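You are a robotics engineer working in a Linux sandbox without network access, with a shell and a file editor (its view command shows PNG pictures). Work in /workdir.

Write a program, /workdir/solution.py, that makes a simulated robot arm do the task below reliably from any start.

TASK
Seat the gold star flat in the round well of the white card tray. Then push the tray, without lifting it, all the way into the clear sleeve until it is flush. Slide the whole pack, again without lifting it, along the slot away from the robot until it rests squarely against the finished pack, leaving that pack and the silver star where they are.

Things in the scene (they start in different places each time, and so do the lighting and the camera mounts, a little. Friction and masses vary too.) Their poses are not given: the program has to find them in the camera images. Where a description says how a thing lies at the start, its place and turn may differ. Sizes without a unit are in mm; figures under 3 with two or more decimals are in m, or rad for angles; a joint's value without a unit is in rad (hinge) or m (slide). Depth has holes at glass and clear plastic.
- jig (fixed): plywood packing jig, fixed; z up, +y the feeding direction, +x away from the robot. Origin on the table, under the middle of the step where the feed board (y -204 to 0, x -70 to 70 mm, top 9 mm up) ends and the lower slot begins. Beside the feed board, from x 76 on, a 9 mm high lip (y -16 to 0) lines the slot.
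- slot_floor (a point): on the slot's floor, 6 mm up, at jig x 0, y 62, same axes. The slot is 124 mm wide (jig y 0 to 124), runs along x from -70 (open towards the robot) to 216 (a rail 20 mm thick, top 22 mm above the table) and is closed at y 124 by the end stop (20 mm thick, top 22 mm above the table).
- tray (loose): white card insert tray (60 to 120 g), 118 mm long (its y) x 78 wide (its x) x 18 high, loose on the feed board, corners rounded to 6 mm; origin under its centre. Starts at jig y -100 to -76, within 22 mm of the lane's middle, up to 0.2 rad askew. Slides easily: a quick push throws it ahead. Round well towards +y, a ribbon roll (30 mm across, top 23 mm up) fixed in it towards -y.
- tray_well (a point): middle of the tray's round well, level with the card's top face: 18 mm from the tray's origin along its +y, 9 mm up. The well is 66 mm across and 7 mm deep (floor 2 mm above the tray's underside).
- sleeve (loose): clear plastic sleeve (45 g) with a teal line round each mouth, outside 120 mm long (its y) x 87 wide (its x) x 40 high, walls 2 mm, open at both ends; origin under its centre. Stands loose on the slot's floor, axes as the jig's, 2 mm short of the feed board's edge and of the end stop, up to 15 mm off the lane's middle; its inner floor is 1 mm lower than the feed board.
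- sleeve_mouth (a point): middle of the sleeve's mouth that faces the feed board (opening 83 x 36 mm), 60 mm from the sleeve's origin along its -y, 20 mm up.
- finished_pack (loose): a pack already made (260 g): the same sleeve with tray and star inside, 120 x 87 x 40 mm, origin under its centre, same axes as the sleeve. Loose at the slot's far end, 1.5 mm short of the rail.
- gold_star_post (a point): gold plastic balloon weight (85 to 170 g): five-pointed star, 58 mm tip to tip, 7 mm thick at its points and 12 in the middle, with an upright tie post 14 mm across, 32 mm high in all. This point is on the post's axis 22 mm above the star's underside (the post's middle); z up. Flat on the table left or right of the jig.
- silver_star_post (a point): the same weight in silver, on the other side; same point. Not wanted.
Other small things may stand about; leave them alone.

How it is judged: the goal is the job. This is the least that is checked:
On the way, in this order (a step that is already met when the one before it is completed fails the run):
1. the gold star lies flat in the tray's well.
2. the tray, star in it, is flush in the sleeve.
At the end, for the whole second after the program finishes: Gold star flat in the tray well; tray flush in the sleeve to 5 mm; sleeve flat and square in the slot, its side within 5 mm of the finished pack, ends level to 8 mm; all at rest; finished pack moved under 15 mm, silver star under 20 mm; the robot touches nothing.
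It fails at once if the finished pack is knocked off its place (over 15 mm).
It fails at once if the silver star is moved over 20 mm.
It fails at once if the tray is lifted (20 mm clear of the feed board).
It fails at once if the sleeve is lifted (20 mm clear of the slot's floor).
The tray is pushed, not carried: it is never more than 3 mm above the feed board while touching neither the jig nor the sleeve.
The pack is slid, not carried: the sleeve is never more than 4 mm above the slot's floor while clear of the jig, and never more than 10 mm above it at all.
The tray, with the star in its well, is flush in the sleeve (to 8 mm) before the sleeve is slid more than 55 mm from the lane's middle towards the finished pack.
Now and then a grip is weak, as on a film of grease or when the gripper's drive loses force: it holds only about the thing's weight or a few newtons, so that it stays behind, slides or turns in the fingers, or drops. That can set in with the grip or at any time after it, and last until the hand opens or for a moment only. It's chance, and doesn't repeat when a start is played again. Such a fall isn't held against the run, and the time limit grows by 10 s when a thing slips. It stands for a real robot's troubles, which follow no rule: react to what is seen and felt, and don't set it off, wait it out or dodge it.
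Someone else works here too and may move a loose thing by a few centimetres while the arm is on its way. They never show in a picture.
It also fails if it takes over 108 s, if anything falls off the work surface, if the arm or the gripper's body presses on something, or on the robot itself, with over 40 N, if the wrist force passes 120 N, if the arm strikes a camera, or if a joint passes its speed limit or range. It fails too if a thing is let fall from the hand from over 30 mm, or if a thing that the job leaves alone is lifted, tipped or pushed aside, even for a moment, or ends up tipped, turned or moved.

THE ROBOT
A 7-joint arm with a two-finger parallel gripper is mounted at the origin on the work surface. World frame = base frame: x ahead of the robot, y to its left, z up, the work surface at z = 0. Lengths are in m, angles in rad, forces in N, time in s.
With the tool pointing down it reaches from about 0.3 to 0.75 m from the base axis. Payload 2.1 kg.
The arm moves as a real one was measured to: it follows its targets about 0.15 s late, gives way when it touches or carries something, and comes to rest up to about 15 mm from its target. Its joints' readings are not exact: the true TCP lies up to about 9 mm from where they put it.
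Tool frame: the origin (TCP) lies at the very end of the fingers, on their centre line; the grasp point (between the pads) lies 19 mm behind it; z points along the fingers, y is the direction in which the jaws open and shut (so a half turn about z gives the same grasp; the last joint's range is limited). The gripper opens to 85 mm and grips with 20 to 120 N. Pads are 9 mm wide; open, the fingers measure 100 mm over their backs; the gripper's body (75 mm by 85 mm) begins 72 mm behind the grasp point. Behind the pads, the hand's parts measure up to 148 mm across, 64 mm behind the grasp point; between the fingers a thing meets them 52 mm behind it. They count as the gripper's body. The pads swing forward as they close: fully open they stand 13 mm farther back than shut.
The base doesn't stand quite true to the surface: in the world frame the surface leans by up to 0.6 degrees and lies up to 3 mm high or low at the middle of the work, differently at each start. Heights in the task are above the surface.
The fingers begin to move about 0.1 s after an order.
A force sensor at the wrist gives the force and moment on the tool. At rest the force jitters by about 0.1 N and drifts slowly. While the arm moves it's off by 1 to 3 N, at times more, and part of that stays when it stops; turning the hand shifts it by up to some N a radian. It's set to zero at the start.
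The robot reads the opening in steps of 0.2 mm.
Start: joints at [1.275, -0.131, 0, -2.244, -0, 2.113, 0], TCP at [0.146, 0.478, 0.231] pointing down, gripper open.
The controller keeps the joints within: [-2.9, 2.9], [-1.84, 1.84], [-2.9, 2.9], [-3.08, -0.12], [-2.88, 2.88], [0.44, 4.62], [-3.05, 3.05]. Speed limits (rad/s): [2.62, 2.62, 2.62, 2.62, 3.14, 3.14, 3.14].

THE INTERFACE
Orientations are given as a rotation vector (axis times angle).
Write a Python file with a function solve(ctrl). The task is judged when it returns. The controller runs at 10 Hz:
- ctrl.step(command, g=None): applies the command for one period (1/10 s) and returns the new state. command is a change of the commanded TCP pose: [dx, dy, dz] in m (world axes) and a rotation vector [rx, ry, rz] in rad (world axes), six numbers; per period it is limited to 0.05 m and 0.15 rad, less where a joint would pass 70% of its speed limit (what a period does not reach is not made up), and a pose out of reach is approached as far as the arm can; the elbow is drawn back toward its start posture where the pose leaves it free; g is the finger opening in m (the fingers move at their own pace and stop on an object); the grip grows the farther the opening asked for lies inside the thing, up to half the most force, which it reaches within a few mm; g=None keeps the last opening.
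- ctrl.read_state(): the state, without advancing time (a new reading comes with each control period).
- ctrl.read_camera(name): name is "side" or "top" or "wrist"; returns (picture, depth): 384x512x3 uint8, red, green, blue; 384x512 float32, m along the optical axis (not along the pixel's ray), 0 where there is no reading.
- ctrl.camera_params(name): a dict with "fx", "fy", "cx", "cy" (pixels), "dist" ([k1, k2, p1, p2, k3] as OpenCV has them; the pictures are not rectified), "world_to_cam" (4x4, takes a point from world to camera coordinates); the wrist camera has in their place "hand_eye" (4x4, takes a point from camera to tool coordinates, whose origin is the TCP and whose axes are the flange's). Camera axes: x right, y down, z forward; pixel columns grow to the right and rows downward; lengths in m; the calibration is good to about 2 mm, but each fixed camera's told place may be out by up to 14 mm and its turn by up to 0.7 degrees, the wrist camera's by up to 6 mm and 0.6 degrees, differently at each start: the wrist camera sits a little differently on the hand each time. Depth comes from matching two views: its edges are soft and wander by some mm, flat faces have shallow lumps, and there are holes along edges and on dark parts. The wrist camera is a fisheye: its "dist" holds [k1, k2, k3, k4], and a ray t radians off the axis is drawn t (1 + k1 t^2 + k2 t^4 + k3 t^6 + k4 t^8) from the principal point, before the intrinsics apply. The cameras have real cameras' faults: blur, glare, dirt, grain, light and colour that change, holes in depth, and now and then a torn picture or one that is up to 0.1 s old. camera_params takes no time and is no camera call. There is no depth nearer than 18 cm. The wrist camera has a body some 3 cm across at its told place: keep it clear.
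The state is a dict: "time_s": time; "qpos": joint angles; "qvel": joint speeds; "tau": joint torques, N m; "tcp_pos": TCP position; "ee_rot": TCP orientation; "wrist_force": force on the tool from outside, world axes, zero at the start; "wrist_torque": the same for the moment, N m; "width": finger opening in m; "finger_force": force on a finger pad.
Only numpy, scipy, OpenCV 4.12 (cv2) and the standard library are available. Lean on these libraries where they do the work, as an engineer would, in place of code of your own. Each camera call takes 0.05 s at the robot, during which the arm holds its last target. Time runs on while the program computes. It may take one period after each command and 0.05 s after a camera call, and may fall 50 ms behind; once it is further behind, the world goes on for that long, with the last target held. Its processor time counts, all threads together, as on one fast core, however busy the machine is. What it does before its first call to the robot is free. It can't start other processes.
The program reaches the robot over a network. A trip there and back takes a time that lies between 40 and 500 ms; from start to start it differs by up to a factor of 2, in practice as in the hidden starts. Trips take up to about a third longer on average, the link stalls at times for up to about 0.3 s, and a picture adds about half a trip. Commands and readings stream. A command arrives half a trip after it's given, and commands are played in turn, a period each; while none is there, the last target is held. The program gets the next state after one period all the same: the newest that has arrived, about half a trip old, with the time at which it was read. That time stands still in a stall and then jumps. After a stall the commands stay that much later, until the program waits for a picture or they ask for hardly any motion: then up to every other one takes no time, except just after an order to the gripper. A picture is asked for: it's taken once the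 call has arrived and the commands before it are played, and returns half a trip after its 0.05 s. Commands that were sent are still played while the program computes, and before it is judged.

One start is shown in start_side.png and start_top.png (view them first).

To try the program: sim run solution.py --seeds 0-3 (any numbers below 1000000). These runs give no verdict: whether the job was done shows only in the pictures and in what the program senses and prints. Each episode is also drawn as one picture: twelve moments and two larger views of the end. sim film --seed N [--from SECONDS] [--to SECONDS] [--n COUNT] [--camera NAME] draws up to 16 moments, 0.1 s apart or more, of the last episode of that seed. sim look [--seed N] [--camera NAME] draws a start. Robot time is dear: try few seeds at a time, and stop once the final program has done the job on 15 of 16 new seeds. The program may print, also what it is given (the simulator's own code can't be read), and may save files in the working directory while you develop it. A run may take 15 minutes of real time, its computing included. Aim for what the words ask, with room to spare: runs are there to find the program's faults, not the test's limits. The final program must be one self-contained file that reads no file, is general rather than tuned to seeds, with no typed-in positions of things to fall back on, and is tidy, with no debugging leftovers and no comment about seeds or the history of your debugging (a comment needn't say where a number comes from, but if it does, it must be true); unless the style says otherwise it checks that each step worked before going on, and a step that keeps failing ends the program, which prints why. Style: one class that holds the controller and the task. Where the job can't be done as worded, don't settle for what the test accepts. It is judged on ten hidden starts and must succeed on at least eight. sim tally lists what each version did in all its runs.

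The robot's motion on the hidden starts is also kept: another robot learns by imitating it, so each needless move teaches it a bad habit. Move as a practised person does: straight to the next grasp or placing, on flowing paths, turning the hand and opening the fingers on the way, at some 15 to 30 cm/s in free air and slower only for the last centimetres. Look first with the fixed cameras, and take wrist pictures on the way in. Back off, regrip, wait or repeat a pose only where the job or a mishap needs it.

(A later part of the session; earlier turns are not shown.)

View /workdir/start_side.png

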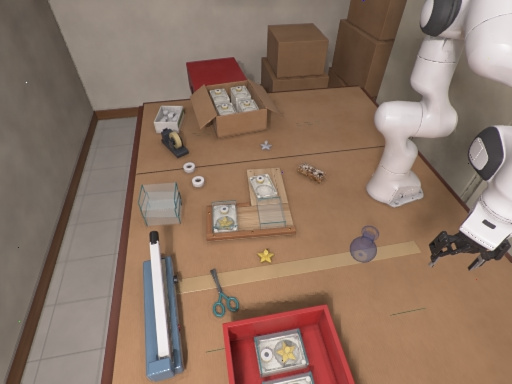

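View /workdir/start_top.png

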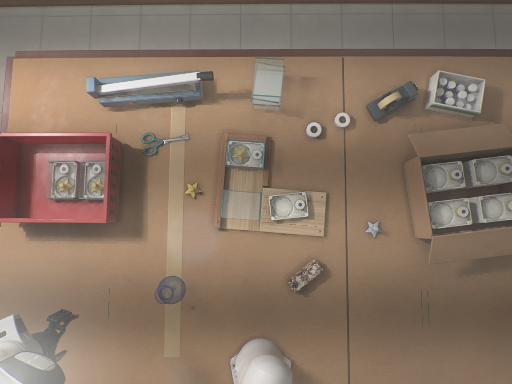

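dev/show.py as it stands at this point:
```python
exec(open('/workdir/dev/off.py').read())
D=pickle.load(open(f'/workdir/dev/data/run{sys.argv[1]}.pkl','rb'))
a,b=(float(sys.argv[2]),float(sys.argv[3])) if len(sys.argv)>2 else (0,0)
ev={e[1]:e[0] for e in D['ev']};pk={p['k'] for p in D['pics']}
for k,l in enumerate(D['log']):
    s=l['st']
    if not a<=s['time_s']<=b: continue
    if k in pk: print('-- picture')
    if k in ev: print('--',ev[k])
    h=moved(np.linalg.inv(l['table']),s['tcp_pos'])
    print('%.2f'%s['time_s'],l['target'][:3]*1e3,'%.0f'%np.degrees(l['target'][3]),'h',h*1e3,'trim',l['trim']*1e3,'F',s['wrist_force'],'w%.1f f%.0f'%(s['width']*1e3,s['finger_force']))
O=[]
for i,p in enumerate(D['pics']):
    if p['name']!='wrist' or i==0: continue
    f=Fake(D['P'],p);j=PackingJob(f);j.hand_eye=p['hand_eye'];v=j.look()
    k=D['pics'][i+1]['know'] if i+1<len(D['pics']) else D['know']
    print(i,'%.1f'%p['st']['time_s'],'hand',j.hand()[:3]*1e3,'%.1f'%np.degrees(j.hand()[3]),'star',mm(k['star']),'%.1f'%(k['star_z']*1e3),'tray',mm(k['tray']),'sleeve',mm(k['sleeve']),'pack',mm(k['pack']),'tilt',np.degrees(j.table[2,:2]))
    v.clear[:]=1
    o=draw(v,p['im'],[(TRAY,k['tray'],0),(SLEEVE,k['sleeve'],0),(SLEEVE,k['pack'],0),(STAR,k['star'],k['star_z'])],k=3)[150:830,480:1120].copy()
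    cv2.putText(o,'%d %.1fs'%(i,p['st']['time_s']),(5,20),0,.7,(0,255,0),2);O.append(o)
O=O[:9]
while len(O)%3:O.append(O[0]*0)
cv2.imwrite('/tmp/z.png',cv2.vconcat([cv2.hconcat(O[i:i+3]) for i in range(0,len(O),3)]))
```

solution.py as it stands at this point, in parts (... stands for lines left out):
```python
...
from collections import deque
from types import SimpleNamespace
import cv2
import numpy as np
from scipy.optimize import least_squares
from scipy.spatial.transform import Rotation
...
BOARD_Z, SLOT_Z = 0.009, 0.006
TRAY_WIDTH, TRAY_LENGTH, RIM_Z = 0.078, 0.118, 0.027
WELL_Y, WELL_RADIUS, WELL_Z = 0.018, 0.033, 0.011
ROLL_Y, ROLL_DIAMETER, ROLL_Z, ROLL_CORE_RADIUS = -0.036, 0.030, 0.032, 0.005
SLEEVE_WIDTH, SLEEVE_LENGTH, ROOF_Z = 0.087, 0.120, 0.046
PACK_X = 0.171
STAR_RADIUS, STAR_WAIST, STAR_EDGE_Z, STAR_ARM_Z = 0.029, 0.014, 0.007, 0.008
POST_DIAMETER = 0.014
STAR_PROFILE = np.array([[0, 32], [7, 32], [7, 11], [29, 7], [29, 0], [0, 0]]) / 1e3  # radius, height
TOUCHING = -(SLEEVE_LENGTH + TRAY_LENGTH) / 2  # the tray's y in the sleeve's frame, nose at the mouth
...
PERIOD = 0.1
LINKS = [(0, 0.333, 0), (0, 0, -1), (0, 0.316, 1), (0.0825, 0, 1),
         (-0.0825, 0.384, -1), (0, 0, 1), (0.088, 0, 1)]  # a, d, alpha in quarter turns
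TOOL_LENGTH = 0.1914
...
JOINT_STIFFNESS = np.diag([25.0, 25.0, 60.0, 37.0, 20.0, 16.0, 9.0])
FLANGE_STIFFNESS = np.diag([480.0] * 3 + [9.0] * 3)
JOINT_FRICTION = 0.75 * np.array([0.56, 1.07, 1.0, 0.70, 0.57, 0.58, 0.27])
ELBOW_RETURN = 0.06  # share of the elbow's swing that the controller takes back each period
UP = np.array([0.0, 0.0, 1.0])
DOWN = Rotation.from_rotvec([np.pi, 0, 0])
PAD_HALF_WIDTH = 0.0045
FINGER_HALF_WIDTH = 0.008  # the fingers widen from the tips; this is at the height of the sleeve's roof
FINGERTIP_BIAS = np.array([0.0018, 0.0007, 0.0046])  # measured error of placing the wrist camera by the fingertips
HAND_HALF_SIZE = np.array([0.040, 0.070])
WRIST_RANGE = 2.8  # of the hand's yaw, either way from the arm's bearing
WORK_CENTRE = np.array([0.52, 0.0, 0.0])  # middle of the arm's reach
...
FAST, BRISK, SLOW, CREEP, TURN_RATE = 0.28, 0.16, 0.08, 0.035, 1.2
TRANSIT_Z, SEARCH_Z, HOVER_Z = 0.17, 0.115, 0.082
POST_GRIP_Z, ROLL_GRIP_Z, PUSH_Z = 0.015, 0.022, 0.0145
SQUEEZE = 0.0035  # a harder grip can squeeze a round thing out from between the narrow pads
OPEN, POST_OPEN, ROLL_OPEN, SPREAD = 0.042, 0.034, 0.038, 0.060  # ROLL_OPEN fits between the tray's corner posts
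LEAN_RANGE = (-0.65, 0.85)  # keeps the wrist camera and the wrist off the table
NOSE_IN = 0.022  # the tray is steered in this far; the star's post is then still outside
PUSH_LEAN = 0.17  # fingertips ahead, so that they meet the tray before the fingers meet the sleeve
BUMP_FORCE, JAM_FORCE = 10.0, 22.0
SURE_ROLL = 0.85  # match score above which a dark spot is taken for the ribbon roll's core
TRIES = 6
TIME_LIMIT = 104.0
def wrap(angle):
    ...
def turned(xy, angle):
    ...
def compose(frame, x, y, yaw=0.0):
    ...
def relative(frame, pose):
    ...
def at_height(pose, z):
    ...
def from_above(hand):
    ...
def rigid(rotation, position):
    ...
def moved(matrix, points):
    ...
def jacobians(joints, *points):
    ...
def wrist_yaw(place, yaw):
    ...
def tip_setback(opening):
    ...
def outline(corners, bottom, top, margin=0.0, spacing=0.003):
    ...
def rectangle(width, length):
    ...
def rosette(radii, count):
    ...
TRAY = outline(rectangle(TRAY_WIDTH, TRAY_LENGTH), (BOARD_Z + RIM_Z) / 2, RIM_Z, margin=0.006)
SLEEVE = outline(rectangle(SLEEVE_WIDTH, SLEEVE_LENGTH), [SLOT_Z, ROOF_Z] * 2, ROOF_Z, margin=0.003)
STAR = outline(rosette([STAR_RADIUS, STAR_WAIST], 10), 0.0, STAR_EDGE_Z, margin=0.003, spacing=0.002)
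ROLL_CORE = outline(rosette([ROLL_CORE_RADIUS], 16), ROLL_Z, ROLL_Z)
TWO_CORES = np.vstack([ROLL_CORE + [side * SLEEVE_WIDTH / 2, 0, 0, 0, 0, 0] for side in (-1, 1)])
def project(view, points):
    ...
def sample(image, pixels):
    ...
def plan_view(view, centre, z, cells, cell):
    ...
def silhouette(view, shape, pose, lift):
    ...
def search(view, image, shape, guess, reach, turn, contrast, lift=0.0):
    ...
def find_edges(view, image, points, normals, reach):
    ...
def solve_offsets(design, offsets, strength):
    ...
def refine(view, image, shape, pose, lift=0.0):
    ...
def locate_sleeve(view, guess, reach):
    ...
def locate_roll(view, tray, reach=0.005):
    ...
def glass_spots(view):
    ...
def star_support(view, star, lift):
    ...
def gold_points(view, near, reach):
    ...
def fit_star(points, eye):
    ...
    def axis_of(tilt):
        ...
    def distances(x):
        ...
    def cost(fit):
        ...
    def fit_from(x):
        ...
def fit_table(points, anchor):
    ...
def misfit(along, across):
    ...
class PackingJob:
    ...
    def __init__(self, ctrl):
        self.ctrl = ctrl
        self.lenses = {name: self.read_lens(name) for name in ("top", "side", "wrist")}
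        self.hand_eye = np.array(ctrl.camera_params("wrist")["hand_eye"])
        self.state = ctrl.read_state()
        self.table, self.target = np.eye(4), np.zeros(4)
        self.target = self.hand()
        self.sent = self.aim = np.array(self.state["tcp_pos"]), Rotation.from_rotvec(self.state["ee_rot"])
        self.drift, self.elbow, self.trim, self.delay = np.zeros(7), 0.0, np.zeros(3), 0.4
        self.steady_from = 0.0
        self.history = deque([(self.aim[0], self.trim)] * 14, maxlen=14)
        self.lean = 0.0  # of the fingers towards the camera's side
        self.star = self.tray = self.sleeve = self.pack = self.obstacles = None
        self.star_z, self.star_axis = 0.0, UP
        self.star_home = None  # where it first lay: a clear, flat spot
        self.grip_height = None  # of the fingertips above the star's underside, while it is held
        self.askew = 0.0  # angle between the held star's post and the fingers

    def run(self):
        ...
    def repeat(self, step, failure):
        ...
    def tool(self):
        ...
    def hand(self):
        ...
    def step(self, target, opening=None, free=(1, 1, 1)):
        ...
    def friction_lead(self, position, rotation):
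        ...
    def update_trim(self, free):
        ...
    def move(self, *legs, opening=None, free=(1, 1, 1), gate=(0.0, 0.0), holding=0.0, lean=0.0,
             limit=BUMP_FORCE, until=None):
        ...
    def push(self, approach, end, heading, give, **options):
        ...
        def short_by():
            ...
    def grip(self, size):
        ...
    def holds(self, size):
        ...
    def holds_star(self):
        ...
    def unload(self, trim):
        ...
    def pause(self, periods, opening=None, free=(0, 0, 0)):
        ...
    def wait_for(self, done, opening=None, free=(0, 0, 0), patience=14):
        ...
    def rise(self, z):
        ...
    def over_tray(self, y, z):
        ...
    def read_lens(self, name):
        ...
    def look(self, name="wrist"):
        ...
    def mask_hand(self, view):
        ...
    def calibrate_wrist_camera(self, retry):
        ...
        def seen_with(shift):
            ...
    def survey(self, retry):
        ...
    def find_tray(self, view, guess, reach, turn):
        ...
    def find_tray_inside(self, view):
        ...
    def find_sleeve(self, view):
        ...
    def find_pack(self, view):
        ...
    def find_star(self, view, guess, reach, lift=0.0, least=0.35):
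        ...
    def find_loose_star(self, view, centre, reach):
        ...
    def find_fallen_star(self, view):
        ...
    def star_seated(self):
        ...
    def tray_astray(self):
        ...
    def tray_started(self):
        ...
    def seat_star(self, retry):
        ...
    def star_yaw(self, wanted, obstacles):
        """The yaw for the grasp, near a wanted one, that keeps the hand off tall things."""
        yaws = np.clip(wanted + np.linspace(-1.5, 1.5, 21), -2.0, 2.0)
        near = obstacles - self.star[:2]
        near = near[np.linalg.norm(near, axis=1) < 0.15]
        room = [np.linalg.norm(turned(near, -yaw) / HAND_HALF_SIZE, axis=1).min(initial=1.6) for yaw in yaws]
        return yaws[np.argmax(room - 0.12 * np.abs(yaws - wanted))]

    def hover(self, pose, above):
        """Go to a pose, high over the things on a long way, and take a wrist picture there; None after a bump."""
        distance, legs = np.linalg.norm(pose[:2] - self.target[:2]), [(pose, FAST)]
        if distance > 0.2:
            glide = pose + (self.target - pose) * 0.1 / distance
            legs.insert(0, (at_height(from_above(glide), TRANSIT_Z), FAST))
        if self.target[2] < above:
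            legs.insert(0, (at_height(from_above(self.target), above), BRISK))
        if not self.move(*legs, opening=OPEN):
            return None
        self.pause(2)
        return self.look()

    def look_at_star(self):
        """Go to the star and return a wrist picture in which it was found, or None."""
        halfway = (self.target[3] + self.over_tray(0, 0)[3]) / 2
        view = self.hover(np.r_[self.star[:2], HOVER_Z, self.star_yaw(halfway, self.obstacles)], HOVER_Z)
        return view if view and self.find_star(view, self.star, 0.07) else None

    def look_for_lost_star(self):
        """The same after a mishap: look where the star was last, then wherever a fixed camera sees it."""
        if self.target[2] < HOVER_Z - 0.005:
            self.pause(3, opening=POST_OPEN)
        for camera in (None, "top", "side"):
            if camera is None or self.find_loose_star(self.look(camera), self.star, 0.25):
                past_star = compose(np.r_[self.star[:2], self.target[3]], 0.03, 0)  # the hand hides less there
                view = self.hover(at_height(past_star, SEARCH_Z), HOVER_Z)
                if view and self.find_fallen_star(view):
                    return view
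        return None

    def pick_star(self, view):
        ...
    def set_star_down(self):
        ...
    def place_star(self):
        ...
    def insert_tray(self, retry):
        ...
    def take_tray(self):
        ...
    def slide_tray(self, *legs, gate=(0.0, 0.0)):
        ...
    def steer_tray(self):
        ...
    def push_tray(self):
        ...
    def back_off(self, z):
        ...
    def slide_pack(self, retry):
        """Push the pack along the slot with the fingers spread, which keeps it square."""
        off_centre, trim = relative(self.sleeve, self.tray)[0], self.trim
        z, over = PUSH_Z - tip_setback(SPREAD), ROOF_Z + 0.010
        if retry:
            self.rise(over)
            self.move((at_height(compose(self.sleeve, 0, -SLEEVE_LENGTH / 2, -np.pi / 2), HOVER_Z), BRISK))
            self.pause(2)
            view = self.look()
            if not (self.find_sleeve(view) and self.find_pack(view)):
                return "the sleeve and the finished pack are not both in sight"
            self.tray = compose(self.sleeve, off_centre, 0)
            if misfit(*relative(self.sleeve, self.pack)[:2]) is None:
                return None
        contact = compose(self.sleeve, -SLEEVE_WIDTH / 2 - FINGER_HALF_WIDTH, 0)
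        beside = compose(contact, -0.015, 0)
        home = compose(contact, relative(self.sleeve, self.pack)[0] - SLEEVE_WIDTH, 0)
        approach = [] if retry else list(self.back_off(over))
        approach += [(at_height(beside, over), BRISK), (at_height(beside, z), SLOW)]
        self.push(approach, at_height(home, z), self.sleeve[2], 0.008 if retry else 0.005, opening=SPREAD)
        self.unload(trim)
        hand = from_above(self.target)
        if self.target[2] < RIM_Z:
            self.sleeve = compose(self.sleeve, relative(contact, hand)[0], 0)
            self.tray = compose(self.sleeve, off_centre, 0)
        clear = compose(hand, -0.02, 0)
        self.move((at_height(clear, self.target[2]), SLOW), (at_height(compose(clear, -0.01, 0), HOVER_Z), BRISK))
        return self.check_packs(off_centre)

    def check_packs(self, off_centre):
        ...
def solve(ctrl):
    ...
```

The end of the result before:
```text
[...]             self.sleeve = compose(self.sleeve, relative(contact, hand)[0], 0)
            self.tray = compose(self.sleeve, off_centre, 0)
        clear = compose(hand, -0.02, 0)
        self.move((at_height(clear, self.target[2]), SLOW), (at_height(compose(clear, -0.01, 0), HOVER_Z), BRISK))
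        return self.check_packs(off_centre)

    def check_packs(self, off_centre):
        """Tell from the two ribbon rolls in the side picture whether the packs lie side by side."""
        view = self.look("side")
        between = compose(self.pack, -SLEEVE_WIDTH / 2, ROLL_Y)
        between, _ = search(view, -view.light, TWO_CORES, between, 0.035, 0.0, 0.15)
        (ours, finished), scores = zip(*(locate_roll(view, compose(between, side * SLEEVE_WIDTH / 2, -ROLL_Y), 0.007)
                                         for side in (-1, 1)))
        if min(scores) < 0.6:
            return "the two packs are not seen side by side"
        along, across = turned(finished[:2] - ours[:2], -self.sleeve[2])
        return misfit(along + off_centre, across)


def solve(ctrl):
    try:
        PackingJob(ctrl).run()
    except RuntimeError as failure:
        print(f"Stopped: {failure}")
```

```bash
cd /workdir; python3 - <<'E'
s=open('solution.py').read()
def R(a,b):
    global s
    assert s.count(a)==1,(s.count(a),a)
    s=s.replace(a,b)
R('def hover(self, pose, above):','def hover(self, pose):')
R('''        if self.target[2] < above:
            legs.insert(0, (at_height(from_above(self.target), above), BRISK))''','''        if self.target[2] < HOVER_Z:
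            legs.insert(0, (at_height(from_above(self.target), HOVER_Z), BRISK))''')
R('self.obstacles)], HOVER_Z)','self.obstacles)])')
R('SEARCH_Z), HOVER_Z)','SEARCH_Z))')
R('0.008 if retry else 0.005','0.009 if retry else 0.006')
R('''        self.sent = self.aim = np.array(self.state["tcp_pos"]), Rotation.from_rotvec(self.state["ee_rot"])
        self.drift, self.elbow, self.trim, self.delay = np.zeros(7), 0.0, np.zeros(3), 0.4
        self.steady_from = 0.0
''','''        # The wanted pose in the world, and the one sent, which allows for friction and the arm's offset (the trim).
        self.aim = self.sent = np.array(self.state["tcp_pos"]), Rotation.from_rotvec(self.state["ee_rot"])
        self.drift, self.elbow = np.zeros(7), 0.0  # which way each joint last moved; the elbow's swing
        self.trim, self.delay, self.steady_from = np.zeros(3), 0.4, 0.0
''')
open('solution.py','w').write(s)
E
cat > dev/f2.py <<'E'
_pk=PackingJob.pick_star;_n=dict(p=0,r=0,s=0)
def _pk2(self,view):
    global LEAN_RANGE
    _n['p']+=1
    if _n['p']==1: LEAN_RANGE=(-0.45,-0.4)
    r=_pk(self,view);LEAN_RANGE=(-0.65,0.85);return r
PackingJob.pick_star=_pk2
_sl=PackingJob.slide_tray
def _sl2(self,*a,**k):
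    _n['r']+=1
    if _n['r']==1: self.pause(1,opening=.0305)
    return _sl(self,*a,**k)
PackingJob.slide_tray=_sl2
_pu=PackingJob.push
def _pu2(self,ap,end,h,give,**k):
    if 'opening' in k:
        _n['s']+=1
        if _n['s']==1: end=end-[.015,0,0,0]
    return _pu(self,ap,end,h,give,**k)
PackingJob.push=_pu2
E
python3 dev/mk.py dev/f2.py; sim run dev/rec.py --seeds 63; for r in 17 19; do python3 dev/show.py $r 28 60 | grep -v hand | tail -24 | head -10 | cut -c1-120; echo; done
```

```text
seed 63: ran (56.2 s, 1.02 s of it while the program computed)
  peaks (forces smoothed over 0.04 s; joint_speed as a share of its limit): {'wrist_N': 9.99, 'joint_speed': 0.46}; upsets: ['gold_star was moved 30 mm at 4.4 s']
  printed:
    13.4 s: the star sat askew in the fingers
    in hand [0.8 0.2] h 17.0 17.0 w 11.3 f 34
    in well [-0.1 -1.6] z 11.0
    29.3 s: the tray is not in the sleeve's mouth
    flush [-0.5  0.4  0. ]
    47.1 s: the two packs are not seen side by side
    flush [-0.5 -0.   0. ]
    gap 6.1 across -1.0
    gap -0.1 across -3.6
    done
    run 21 cpu [0.02, 0.19, 0.03, 0.13, 0.09, 0.05, 0.06, 0.06, 0.17, 0.06, 0.06, 0.06, 0.01, 0.05, 0] delay 0.53 handeye [-0.1 -2.7 -1.6]
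seed 63 drawn, picture: /workdir/pics/film_23_63.png
1 run
30.88 [465.5 110.8   9.4] -3 h [433.7 111.6  10.9] trim [2.9 0.3 1.4] F [ 0.2  0.2 -0.6] w59.9 f0
30.98 [473.3 110.4   9.4] -3 h [441.4 111.2  11.1] trim [2.9 0.4 1.4] F [-0.5  0.1 -0.5] w59.9 f0
31.09 [480.4 110.    9.4] -3 h [451.2 110.3  11. ] trim [2.9 0.6 1.4] F [-0.4  0.3 -0.6] w59.9 f0
31.18 [486.2 109.7   9.4] -3 h [458.8 109.5  11. ] trim [2.9 0.6 1.4] F [ 0.  -0.1  0. ] w59.9 f0
31.27 [490.6 109.4   9.4] -3 h [466.2 108.8  11. ] trim [2.9 0.6 1.4] F [-0.7  0.2 -0.3] w59.9 f0
31.39 [494.3 109.2   9.4] -3 h [475.2 108.5  10.9] trim [2.9 1.1 1.4] F [-0.3  0.1 -0.3] w59.9 f0
31.47 [497.6 109.    9.4] -3 h [480.5 108.5  10.9] trim [2.9 1.4 1.4] F [-0.4  0.   0.4] w59.9 f0
31.59 [500.3 108.9   9.4] -3 h [487.8 108.6  10.8] trim [2.9 1.6 1.4] F [-0.8  0.5  0.5] w59.9 f0
31.65 [501.9 108.8   9.4] -3 h [490.5 108.4  10.8] trim [2.9 1.6 1.4] F [-0.5  0.2  1. ] w59.9 f0
31.79 [501.9 108.8   9.4] -3 h [495.3 108.3  10.7] trim [2.9 1.6 1.4] F [-1.5 -0.8  2.3] w59.9 f1

36.59 [543.4 180.3   9.4] -6 h [503.3 183.1  10.4] trim [1.1 1.4 1.3] F [-1.1 -0.2  0.2] w59.9 f0
36.70 [548.9 179.7   9.4] -6 h [511.5 182.2  10.4] trim [1.1 1.4 1.3] F [-1.2 -0.5 -0.2] w59.9 f0
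36.81 [553.1 179.3   9.4] -6 h [520.1 181.2  10.4] trim [1.1 1.4 1.3] F [-1.2 -1.3 -0.6] w59.9 f0
36.88 [556.7 178.8   9.4] -6 h [526.  180.6  10.4] trim [1.1 1.4 1.3] F [-1.5 -0.2 -0.5] w59.9 f0
36.98 [559.9 178.5   9.4] -6 h [533.  179.8  10.4] trim [1.1 1.4 1.3] F [-1.2  0.3 -0.6] w59.9 f0
37.06 [562.4 178.2   9.4] -6 h [539.  179.1  10.3] trim [1.1 1.9 1.3] F [-1.  -0.3 -0.5] w59.9 f0
37.21 [563.7 178.    9.4] -6 h [547.9 178.1  10.1] trim [1.1 2.3 1.3] F [-0.9 -0.4  0.7] w59.9 f0
37.26 [564.2 178.    9.4] -6 h [550.2 177.8  10.1] trim [1.1 2.5 1.3] F [-1.4 -0.5  0.3] w59.9 f0
37.39 [564.2 178.    9.4] -6 h [555.  177.3  10. ] trim [1.1 2.7 1.3] F [-1.4 -0.5  0.5] w59.9 f0
37.51 [564.2 178.    9.4] -6 h [557.8 177.    9.9] trim [1.1 2.7 1.3] F [-2.7 -0.8  0.7] w59.9 f1
```

```bash
cd /workdir; md5sum solution.py; sim run solution.py --seeds 200-203
```

```text
f57bfc429d7cd6b7e7f4f996d216c8b0  solution.py
seed 200: ran (31.33 s, 0.55 s of it while the program computed)
  peaks (forces smoothed over 0.04 s; joint_speed as a share of its limit): {'wrist_N': 14.03, 'joint_speed': 0.36}
seed 201: ran (26.82 s, 0.57 s of it while the program computed)
  peaks (forces smoothed over 0.04 s; joint_speed as a share of its limit): {'wrist_N': 10.23, 'joint_speed': 0.33}
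seed 202: ran (35.26 s, 0.56 s of it while the program computed)
  peaks (forces smoothed over 0.04 s; joint_speed as a share of its limit): {'wrist_N': 11.52, 'joint_speed': 0.46}
seed 203: ran (31.58 s, 0.54 s of it while the program computed)
  peaks (forces smoothed over 0.04 s; joint_speed as a share of its limit): {'wrist_N': 11.8, 'joint_speed': 0.33}; upsets: ['gold_star was moved 23 mm at 2.7 s']
seed 200 drawn, picture: /workdir/pics/film_27_200.png
seed 201 drawn, picture: /workdir/pics/film_27_201.png
seed 202 drawn, picture: /workdir/pics/film_27_202.png
seed 203 drawn, picture: /workdir/pics/film_27_203.png
4 run
```

```bash
cd /workdir; sim film --help | tail -12; sim film --seed 200 --from 31.3 --n 1 --camera side; python3 -c "
import cv2,glob,os
f=max(glob.glob('pics/*'),key=os.path.getmtime);print(f,cv2.imread(f).shape)"
```

View /workdir/pics/film_27_202.png

```text
usage: sim film [-h] [--seed SEED] [--from START] [--to STOP] [--n N]
                [--camera CAMERA]

options:
  -h, --help       show this help message and exit
  --seed SEED
  --from START
  --to STOP
  --n N
  --camera CAMERA
picture: /workdir/pics/part_1_200.png
pics/part_1_200.png (450, 1200, 3)
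```

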